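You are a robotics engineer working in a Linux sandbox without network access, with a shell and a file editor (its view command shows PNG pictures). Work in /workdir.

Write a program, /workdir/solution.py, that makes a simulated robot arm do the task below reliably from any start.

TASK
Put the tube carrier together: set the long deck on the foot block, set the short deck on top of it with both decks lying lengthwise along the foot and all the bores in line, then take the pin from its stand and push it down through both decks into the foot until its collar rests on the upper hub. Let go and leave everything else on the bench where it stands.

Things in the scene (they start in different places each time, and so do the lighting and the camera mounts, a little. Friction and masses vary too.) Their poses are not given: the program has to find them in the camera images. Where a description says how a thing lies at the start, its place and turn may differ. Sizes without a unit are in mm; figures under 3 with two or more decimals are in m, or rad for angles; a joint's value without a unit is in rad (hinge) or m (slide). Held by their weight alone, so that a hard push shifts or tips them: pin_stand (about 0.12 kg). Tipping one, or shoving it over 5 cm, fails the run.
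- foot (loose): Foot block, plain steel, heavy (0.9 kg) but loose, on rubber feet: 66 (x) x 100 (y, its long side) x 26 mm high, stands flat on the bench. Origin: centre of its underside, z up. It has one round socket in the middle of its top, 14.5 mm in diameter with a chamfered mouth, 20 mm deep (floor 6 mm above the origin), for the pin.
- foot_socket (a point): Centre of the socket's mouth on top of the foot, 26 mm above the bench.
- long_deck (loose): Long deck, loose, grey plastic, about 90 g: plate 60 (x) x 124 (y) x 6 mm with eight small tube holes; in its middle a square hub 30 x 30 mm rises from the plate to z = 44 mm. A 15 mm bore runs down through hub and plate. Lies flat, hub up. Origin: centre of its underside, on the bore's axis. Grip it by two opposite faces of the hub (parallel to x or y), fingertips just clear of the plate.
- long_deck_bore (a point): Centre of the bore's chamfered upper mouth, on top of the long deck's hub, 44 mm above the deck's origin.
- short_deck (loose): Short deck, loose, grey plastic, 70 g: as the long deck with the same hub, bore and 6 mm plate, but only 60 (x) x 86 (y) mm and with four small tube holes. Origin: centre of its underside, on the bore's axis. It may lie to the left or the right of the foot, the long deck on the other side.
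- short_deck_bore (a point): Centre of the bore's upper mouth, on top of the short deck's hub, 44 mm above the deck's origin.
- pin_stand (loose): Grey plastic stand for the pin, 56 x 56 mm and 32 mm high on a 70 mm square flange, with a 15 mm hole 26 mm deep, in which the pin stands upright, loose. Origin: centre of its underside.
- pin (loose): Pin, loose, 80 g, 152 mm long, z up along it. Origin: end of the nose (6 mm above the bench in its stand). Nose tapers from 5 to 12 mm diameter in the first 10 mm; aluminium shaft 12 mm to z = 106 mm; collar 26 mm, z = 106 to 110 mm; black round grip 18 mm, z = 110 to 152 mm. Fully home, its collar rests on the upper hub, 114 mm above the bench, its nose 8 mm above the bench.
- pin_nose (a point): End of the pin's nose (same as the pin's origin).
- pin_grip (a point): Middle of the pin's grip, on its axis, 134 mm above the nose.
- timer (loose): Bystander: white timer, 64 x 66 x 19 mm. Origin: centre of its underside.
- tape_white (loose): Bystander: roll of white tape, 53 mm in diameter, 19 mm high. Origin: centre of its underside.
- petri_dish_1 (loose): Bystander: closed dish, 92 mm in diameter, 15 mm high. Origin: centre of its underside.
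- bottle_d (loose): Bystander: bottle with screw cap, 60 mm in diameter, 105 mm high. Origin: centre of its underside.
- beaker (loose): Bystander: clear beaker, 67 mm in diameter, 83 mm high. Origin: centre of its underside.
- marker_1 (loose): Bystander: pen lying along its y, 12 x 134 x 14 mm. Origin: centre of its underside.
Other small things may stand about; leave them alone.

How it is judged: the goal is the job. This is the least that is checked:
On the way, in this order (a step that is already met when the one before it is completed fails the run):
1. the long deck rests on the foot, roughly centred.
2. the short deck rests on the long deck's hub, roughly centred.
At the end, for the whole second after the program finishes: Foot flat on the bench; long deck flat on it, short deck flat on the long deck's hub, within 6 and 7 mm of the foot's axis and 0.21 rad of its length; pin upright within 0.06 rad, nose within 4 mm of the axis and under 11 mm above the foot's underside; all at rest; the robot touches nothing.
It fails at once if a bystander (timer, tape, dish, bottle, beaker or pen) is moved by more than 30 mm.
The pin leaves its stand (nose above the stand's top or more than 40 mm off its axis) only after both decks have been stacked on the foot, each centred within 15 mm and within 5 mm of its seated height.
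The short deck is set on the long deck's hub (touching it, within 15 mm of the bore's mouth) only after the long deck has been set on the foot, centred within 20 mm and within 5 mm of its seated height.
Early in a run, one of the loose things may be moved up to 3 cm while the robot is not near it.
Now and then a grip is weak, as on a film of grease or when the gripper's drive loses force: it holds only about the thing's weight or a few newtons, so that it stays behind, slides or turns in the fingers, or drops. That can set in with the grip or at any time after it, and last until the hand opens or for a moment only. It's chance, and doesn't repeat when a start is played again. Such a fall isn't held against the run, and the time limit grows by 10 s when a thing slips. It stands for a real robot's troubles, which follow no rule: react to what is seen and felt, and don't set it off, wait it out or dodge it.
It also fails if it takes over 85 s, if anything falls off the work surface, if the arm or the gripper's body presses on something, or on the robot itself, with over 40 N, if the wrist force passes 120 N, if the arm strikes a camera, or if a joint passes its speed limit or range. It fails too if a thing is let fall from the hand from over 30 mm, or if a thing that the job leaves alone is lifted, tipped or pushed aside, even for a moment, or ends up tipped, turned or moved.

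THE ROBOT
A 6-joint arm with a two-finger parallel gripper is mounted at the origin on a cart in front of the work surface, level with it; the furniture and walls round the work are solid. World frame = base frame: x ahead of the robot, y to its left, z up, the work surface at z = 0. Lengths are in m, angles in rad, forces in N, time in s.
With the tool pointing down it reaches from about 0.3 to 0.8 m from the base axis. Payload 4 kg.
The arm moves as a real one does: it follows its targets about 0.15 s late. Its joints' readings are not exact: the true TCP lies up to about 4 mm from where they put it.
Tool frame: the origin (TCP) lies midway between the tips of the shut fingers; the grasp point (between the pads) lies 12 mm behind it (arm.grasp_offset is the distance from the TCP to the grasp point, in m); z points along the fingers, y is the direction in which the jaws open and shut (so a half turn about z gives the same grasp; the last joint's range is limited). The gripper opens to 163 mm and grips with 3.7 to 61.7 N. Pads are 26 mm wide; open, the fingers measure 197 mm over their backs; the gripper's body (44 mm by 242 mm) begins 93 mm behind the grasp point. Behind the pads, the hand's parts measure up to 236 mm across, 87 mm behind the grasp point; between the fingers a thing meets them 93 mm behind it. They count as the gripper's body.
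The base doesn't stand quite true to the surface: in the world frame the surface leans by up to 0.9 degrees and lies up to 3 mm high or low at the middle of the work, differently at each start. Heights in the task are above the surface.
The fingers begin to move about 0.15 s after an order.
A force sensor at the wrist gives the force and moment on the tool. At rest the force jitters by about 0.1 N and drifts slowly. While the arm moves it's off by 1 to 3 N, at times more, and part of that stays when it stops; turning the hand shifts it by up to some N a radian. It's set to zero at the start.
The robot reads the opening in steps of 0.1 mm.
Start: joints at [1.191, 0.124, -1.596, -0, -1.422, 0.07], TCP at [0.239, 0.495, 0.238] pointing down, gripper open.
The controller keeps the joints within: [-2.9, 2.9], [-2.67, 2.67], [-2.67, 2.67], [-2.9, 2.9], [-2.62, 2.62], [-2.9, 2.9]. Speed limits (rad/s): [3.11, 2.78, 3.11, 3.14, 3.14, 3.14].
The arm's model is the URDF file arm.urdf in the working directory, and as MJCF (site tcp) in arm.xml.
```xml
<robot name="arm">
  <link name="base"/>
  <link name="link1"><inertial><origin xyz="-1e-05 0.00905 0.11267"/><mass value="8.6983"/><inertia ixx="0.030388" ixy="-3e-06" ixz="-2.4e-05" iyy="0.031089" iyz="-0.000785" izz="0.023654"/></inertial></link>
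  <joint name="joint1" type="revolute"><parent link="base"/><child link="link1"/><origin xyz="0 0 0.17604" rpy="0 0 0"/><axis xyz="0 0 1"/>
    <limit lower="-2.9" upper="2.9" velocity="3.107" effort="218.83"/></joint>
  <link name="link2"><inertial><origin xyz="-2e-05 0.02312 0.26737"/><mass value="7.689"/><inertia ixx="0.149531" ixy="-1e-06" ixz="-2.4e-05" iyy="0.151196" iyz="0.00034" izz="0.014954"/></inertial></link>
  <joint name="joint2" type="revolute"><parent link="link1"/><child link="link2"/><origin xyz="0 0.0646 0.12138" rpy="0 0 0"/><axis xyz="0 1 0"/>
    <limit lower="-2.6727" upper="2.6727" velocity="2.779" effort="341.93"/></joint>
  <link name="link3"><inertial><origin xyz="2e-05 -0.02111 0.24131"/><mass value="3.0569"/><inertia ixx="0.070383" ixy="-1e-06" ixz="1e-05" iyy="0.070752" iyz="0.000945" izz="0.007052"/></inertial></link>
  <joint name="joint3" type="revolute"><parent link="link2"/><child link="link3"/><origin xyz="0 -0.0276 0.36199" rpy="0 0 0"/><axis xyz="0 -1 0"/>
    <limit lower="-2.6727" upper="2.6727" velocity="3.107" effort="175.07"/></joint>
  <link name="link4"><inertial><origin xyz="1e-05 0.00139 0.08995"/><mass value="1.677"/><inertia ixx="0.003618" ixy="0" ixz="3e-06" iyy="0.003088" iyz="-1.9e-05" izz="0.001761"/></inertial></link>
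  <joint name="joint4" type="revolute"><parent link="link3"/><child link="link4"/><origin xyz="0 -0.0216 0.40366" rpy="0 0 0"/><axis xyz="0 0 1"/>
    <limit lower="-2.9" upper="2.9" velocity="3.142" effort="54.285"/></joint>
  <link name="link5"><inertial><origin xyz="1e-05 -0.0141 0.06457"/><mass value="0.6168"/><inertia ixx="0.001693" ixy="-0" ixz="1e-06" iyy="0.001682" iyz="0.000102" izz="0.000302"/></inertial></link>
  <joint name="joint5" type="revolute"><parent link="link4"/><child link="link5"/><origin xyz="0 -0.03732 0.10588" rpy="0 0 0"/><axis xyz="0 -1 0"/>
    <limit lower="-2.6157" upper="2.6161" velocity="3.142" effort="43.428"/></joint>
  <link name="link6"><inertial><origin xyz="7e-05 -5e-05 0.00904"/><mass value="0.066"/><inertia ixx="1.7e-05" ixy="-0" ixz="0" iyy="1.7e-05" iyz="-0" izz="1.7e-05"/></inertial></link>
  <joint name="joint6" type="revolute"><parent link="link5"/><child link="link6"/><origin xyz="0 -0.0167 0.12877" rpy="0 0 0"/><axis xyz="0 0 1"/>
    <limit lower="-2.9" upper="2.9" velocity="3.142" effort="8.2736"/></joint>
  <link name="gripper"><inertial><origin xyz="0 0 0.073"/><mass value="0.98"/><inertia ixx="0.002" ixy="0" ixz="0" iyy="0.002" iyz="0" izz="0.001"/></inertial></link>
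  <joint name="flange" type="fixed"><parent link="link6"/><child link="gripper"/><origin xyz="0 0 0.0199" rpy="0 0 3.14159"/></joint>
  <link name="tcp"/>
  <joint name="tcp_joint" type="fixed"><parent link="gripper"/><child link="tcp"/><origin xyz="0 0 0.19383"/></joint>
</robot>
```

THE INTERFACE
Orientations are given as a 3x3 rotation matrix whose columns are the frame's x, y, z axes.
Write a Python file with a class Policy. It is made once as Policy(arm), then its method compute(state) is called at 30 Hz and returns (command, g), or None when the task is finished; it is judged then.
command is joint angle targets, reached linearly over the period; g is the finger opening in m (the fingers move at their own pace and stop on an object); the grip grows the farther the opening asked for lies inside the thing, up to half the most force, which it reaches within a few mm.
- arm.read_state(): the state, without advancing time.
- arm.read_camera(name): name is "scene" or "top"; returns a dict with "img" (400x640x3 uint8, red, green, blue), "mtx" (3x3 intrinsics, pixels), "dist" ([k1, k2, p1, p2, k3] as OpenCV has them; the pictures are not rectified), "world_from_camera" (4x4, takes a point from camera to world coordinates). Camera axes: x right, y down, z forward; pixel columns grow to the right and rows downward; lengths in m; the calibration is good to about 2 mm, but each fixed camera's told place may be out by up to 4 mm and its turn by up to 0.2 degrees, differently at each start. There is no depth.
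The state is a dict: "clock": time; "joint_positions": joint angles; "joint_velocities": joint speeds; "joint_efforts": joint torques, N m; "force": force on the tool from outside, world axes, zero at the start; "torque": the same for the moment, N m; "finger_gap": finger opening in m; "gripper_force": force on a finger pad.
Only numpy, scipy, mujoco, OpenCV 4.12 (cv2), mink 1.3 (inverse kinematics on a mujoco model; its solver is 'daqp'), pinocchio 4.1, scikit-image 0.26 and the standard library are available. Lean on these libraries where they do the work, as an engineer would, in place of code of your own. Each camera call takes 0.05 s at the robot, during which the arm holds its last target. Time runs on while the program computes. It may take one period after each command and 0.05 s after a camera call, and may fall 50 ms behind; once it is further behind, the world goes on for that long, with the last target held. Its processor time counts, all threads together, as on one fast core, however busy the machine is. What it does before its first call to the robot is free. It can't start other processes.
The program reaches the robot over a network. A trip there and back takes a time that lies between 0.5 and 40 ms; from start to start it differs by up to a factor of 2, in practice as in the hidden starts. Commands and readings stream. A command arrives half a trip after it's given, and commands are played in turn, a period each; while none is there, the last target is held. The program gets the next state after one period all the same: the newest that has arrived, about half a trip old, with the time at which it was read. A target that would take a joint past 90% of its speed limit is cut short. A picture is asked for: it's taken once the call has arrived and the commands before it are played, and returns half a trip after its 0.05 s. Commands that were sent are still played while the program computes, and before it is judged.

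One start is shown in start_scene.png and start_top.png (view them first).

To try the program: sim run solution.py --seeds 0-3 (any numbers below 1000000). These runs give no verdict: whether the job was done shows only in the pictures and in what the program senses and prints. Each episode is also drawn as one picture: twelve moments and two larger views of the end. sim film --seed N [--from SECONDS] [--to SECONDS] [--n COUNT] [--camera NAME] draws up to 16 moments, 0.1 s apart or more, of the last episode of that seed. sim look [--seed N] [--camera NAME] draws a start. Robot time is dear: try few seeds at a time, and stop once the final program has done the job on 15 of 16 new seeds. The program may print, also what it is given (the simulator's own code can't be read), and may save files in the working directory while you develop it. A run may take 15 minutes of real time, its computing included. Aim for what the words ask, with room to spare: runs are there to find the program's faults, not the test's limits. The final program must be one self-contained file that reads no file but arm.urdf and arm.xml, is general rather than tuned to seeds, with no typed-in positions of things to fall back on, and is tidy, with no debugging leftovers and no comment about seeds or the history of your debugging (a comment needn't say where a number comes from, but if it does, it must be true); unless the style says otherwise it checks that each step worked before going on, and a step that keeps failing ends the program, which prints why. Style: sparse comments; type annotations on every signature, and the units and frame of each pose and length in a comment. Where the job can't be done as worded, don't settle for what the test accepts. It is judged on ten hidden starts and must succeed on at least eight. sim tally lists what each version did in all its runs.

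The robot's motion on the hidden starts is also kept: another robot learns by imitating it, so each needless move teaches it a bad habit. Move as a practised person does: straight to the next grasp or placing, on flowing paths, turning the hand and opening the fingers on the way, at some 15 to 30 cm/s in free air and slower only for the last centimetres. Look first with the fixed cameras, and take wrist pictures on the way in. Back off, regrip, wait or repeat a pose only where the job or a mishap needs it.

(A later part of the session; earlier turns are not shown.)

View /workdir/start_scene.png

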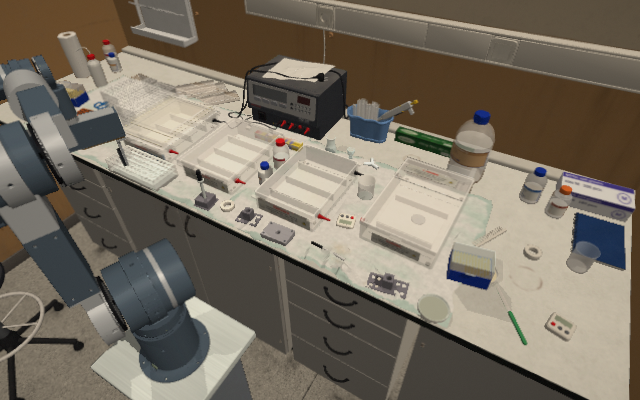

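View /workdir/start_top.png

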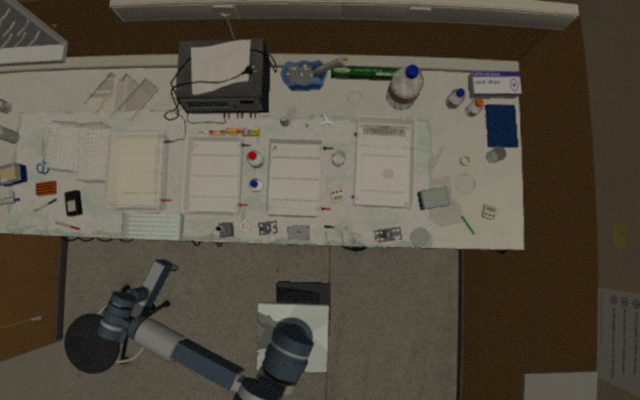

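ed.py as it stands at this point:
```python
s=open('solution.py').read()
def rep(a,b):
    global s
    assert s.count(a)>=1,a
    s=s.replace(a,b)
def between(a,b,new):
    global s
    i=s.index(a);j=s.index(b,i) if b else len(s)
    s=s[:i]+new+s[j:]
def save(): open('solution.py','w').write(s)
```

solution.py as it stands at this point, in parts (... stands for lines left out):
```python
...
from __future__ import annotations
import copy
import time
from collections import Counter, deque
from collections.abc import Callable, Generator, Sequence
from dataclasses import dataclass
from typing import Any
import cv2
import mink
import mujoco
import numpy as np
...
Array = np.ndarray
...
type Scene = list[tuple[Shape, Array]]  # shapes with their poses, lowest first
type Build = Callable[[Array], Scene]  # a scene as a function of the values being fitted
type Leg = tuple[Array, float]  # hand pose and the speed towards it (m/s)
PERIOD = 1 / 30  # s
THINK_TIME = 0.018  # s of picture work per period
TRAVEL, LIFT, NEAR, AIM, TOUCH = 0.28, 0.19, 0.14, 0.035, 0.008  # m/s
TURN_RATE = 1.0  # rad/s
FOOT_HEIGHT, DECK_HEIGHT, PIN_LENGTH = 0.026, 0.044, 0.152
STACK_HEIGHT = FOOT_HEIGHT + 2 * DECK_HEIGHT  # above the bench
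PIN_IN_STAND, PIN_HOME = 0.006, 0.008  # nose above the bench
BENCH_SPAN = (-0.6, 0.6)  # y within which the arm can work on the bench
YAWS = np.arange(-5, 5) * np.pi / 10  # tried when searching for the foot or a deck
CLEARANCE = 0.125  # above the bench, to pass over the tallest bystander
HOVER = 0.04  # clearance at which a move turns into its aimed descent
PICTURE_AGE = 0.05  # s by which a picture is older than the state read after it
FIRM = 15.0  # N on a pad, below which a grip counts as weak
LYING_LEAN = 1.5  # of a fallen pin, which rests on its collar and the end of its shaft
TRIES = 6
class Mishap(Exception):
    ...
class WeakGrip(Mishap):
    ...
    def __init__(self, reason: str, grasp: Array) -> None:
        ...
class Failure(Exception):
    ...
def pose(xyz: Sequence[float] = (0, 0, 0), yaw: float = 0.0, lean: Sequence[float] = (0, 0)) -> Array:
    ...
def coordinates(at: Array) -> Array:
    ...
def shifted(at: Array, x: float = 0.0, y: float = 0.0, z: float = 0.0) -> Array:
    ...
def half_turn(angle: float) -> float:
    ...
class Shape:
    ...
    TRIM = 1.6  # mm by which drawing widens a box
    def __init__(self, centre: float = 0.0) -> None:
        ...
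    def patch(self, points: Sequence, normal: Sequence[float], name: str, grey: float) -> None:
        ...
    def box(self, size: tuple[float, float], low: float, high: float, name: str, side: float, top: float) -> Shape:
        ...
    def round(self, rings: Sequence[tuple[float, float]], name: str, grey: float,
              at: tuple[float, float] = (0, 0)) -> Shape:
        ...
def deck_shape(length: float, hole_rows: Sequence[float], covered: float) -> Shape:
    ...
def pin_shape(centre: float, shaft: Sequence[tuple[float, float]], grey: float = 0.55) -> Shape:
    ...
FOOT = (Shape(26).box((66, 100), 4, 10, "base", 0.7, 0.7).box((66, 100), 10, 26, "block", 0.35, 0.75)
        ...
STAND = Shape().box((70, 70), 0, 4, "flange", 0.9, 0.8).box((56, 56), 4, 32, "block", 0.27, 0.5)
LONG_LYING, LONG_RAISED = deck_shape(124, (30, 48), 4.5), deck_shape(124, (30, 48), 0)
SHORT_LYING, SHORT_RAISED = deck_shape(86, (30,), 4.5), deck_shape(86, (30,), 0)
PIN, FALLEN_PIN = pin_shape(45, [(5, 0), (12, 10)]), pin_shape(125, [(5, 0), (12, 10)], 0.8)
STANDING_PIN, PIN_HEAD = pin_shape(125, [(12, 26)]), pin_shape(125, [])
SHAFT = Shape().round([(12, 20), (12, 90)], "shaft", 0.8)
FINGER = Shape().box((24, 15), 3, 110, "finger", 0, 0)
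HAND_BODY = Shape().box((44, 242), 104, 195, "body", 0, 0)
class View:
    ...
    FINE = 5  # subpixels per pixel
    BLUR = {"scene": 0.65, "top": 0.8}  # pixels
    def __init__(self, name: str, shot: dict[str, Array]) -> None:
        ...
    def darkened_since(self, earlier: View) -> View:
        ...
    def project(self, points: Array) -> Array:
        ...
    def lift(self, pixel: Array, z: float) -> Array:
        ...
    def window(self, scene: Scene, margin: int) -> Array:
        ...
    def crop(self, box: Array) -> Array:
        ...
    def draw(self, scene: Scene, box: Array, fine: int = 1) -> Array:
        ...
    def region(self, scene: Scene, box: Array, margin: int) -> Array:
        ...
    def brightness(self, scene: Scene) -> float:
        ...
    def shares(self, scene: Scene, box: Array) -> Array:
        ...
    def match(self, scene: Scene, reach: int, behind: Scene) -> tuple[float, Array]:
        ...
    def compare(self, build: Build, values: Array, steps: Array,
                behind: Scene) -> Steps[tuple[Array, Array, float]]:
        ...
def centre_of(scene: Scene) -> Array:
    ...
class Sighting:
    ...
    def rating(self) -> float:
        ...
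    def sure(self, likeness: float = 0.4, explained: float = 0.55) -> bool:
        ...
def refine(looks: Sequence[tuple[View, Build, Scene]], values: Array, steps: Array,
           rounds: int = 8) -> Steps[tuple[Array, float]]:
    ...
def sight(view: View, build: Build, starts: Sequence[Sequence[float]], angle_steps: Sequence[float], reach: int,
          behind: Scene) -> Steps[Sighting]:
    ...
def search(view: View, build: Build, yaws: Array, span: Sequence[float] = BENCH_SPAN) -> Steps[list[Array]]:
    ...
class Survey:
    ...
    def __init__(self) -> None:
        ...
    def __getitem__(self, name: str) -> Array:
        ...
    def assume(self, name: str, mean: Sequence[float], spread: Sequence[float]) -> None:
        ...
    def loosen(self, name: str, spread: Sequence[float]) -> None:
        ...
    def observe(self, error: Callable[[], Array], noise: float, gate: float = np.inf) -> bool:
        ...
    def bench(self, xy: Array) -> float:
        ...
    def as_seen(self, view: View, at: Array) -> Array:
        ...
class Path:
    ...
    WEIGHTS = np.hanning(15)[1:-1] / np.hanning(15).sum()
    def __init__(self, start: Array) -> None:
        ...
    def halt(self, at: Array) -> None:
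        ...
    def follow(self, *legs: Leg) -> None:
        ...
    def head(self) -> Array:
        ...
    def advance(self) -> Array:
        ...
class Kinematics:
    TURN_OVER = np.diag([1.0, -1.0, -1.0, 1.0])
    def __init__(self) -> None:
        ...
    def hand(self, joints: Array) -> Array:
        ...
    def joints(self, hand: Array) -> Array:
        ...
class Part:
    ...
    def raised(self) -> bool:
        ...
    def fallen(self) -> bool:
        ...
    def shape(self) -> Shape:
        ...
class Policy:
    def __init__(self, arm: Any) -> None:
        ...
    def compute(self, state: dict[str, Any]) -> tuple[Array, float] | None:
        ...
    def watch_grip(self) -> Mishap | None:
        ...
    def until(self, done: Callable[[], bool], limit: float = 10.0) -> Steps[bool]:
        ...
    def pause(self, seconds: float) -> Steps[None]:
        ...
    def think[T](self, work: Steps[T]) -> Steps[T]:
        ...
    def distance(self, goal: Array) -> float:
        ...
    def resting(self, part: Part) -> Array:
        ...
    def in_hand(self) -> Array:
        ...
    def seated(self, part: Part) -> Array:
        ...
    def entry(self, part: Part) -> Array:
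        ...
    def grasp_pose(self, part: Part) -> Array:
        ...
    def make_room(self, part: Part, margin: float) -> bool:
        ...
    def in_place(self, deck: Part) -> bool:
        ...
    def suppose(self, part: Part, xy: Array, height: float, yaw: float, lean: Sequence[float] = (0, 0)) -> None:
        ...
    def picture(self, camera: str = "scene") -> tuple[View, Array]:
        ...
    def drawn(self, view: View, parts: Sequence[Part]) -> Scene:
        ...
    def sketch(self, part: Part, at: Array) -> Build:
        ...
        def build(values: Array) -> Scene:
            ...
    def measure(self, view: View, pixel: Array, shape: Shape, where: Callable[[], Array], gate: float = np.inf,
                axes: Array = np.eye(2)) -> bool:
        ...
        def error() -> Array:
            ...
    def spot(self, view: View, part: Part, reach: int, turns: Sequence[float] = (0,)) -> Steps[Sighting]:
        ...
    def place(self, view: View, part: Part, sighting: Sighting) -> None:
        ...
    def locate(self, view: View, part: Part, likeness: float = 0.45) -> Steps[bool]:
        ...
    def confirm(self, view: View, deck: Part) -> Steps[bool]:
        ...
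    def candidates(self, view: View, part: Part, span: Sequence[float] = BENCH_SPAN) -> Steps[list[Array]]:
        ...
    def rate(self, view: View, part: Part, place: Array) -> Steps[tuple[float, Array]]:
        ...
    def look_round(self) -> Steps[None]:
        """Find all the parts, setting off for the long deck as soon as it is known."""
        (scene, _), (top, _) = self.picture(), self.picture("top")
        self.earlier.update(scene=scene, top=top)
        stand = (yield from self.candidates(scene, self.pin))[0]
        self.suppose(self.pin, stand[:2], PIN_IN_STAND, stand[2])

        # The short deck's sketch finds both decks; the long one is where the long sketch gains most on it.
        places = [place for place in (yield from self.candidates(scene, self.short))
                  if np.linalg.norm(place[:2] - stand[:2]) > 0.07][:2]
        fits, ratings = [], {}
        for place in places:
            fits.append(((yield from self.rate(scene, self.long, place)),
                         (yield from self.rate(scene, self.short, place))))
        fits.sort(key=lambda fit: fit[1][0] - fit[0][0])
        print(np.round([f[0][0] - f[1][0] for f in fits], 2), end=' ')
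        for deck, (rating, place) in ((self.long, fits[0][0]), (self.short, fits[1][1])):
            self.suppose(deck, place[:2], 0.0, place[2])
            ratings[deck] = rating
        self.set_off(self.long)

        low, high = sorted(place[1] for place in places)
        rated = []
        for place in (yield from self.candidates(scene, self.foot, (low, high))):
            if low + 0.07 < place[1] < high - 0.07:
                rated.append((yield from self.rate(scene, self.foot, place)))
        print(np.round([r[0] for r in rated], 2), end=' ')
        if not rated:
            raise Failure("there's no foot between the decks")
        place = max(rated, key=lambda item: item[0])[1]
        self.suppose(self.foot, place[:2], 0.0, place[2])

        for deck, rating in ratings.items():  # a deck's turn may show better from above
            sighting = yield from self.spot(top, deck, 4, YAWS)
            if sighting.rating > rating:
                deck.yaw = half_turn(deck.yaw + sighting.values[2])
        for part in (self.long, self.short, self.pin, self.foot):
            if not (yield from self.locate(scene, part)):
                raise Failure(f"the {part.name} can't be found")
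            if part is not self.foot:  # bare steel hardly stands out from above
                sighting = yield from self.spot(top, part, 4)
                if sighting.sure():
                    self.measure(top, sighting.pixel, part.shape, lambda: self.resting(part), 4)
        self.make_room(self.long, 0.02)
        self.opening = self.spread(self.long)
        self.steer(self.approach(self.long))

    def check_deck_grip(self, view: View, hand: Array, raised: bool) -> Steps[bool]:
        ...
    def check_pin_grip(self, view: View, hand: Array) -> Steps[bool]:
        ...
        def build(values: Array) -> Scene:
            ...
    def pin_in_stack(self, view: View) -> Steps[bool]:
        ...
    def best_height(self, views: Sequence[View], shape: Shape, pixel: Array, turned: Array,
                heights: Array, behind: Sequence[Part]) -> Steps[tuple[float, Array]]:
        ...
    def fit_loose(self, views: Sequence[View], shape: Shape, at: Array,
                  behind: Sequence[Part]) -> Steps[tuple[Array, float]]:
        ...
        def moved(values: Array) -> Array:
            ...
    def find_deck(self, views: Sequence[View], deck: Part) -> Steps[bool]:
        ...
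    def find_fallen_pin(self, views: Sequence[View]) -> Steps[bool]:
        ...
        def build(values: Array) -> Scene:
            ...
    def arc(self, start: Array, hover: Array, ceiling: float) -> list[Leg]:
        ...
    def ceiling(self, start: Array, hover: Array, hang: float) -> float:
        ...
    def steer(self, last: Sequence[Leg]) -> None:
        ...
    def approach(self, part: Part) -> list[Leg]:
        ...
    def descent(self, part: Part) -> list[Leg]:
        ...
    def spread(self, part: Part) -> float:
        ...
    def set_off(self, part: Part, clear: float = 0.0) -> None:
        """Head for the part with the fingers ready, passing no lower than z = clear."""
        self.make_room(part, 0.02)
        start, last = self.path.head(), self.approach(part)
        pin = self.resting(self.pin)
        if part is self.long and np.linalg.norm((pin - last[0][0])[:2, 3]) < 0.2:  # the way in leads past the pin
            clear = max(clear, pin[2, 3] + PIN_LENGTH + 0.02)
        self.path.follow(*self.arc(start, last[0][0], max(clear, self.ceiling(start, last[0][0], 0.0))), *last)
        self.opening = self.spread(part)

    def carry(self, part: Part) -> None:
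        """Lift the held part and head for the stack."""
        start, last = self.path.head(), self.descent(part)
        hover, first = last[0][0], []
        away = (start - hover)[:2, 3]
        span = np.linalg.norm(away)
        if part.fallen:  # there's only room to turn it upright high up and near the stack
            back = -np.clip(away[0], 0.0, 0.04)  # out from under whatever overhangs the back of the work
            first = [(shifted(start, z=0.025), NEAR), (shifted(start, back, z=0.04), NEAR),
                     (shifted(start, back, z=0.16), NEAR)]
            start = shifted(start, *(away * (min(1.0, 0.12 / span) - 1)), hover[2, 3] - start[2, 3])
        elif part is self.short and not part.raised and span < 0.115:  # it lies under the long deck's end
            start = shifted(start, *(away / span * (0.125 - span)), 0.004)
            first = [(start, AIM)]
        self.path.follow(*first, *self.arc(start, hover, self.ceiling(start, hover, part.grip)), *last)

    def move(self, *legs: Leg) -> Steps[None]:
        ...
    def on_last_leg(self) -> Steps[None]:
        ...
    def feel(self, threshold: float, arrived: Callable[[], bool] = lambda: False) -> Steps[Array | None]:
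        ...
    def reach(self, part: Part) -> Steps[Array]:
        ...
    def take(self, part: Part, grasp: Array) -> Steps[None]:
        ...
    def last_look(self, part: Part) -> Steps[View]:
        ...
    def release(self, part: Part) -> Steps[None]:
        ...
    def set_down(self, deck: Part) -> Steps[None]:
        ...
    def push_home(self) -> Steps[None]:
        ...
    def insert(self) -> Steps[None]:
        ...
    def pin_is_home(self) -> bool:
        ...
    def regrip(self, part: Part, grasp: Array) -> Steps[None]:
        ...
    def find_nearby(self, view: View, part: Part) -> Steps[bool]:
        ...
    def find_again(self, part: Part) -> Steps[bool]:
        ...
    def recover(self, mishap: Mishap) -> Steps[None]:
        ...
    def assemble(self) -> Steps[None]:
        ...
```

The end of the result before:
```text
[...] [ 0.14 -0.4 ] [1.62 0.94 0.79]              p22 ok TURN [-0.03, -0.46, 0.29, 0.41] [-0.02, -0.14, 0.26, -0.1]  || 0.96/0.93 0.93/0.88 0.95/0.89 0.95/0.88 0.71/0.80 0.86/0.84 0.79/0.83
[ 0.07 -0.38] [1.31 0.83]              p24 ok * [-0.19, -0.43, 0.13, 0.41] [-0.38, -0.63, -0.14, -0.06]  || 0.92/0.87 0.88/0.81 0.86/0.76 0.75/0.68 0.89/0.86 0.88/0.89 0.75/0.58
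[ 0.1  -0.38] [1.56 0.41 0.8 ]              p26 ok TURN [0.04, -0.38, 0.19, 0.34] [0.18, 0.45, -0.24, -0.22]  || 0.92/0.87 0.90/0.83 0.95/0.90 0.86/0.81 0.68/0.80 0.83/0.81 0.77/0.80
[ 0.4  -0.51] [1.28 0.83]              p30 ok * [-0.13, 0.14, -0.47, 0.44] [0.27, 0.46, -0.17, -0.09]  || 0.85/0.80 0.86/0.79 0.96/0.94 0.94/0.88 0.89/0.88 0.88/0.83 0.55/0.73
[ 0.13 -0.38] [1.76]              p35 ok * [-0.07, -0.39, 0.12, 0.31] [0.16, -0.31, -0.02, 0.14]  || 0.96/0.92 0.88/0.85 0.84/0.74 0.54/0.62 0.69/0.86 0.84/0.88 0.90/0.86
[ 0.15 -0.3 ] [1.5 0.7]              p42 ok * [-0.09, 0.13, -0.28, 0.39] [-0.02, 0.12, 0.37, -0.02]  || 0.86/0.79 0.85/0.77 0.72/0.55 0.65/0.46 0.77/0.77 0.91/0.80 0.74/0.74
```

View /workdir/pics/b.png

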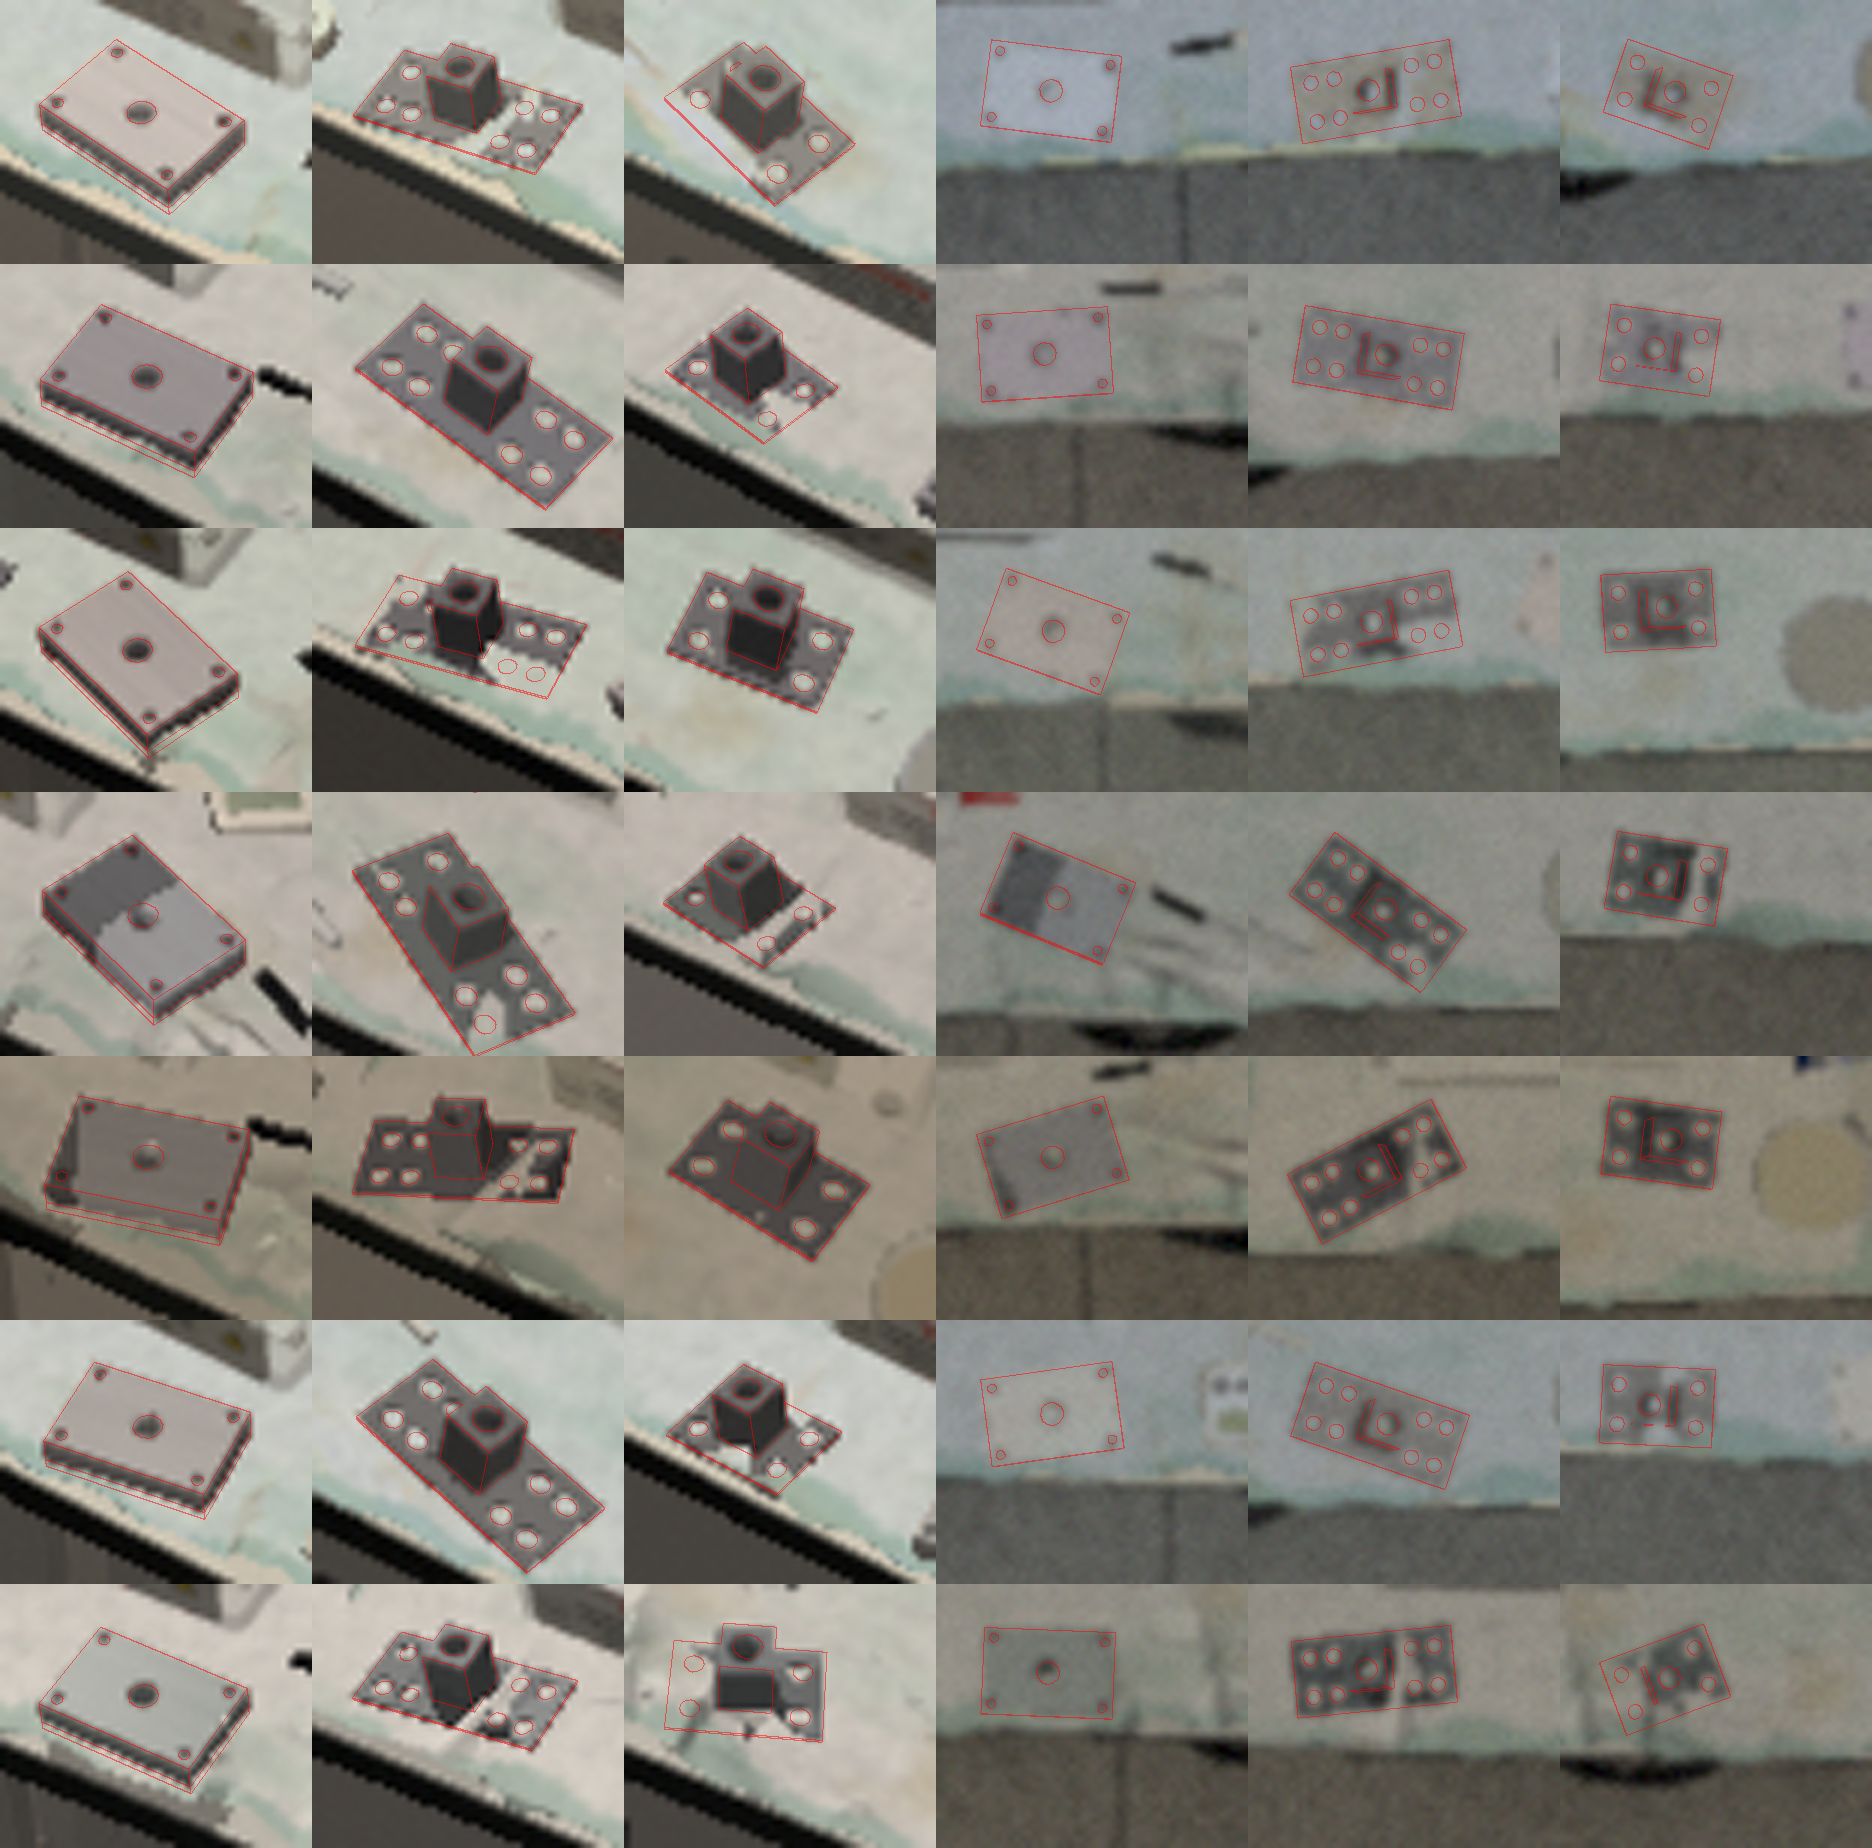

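```bash
cd /workdir; python - <<'E'
from ed import *
between('    def arc(','    def steer','''    def arc(self, start: Array, hover: Array, clear: float) -> list[Leg]:
        """Up along the hand's axis, over at z = clear or more, and down to just above the hover pose."""
        a, b = (coordinates(at @ pose((0, 0, max(0.0, clear - 0.02 - at[2, 3])))) for at in (start, hover))
        span = np.linalg.norm((b - a)[:2])
        points = [a]
        if span > 0.04:
            bend = min(0.3, 0.035 / span)
            for share, least in ((bend, clear), (1 - bend, max(clear, b[2] + 0.012))):
                points.append(a + (b - a) * share)
                points[-1][2] = max(points[-1][2], least)
        speeds = [LIFT] + [TRAVEL] * (len(points) - 1) + [LIFT]
        return [(pose(point[:3], point[3], point[4:]), speed) for point, speed in zip(points + [b], speeds)]

    def clear_height(self, start: Array, hover: Array, hang: float) -> float:
        """The least z for the hand on this way, with a load that hangs this far below it."""
        if np.linalg.norm((hover - start)[:2, 3]) < 0.15:  # no room for a bystander in between
            return hover[2, 3] + 0.012
        return self.survey.bench((start + hover)[:2, 3] / 2) + CLEARANCE + hang

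''')
rep("self.path.follow(*self.arc(start, last[0][0], max(clear, self.ceiling(start, last[0][0], 0.0))), *last)","self.path.follow(*self.arc(start, last[0][0], max(clear, self.clear_height(start, last[0][0], 0.0))), *last)")
rep("self.ceiling(","self.clear_height(")
rep("        print(np.round([f[0][0] - f[1][0] for f in fits], 2), end=' ')\n","");rep("        print(np.round([r[0] for r in rated], 2), end=' ')\n","")
save()
E
python - <<'E'
import subprocess,pickle,cv2,numpy as np
P={i:pickle.load(open(f'/workdir/data/p{i}.pkl','rb'))['scene'][0]['img'].astype('f') for i in (22,26,36,42,30,24)}
for s in range(100,124):
    f=subprocess.run(['sim','look','--seed',str(s)],capture_output=True,text=True).stdout.split()[-1]
    im=cv2.imread(f)[...,::-1].astype('f');d={i:np.abs(im-p).mean() for i,p in P.items()};i=min(d,key=d.get)
    if d[i]<5:print(s,i,d[i])
E
```

```text
101 22 0.0
106 24 0.0
107 26 0.0
111 30 0.0
117 36 0.0
123 42 0.0
```

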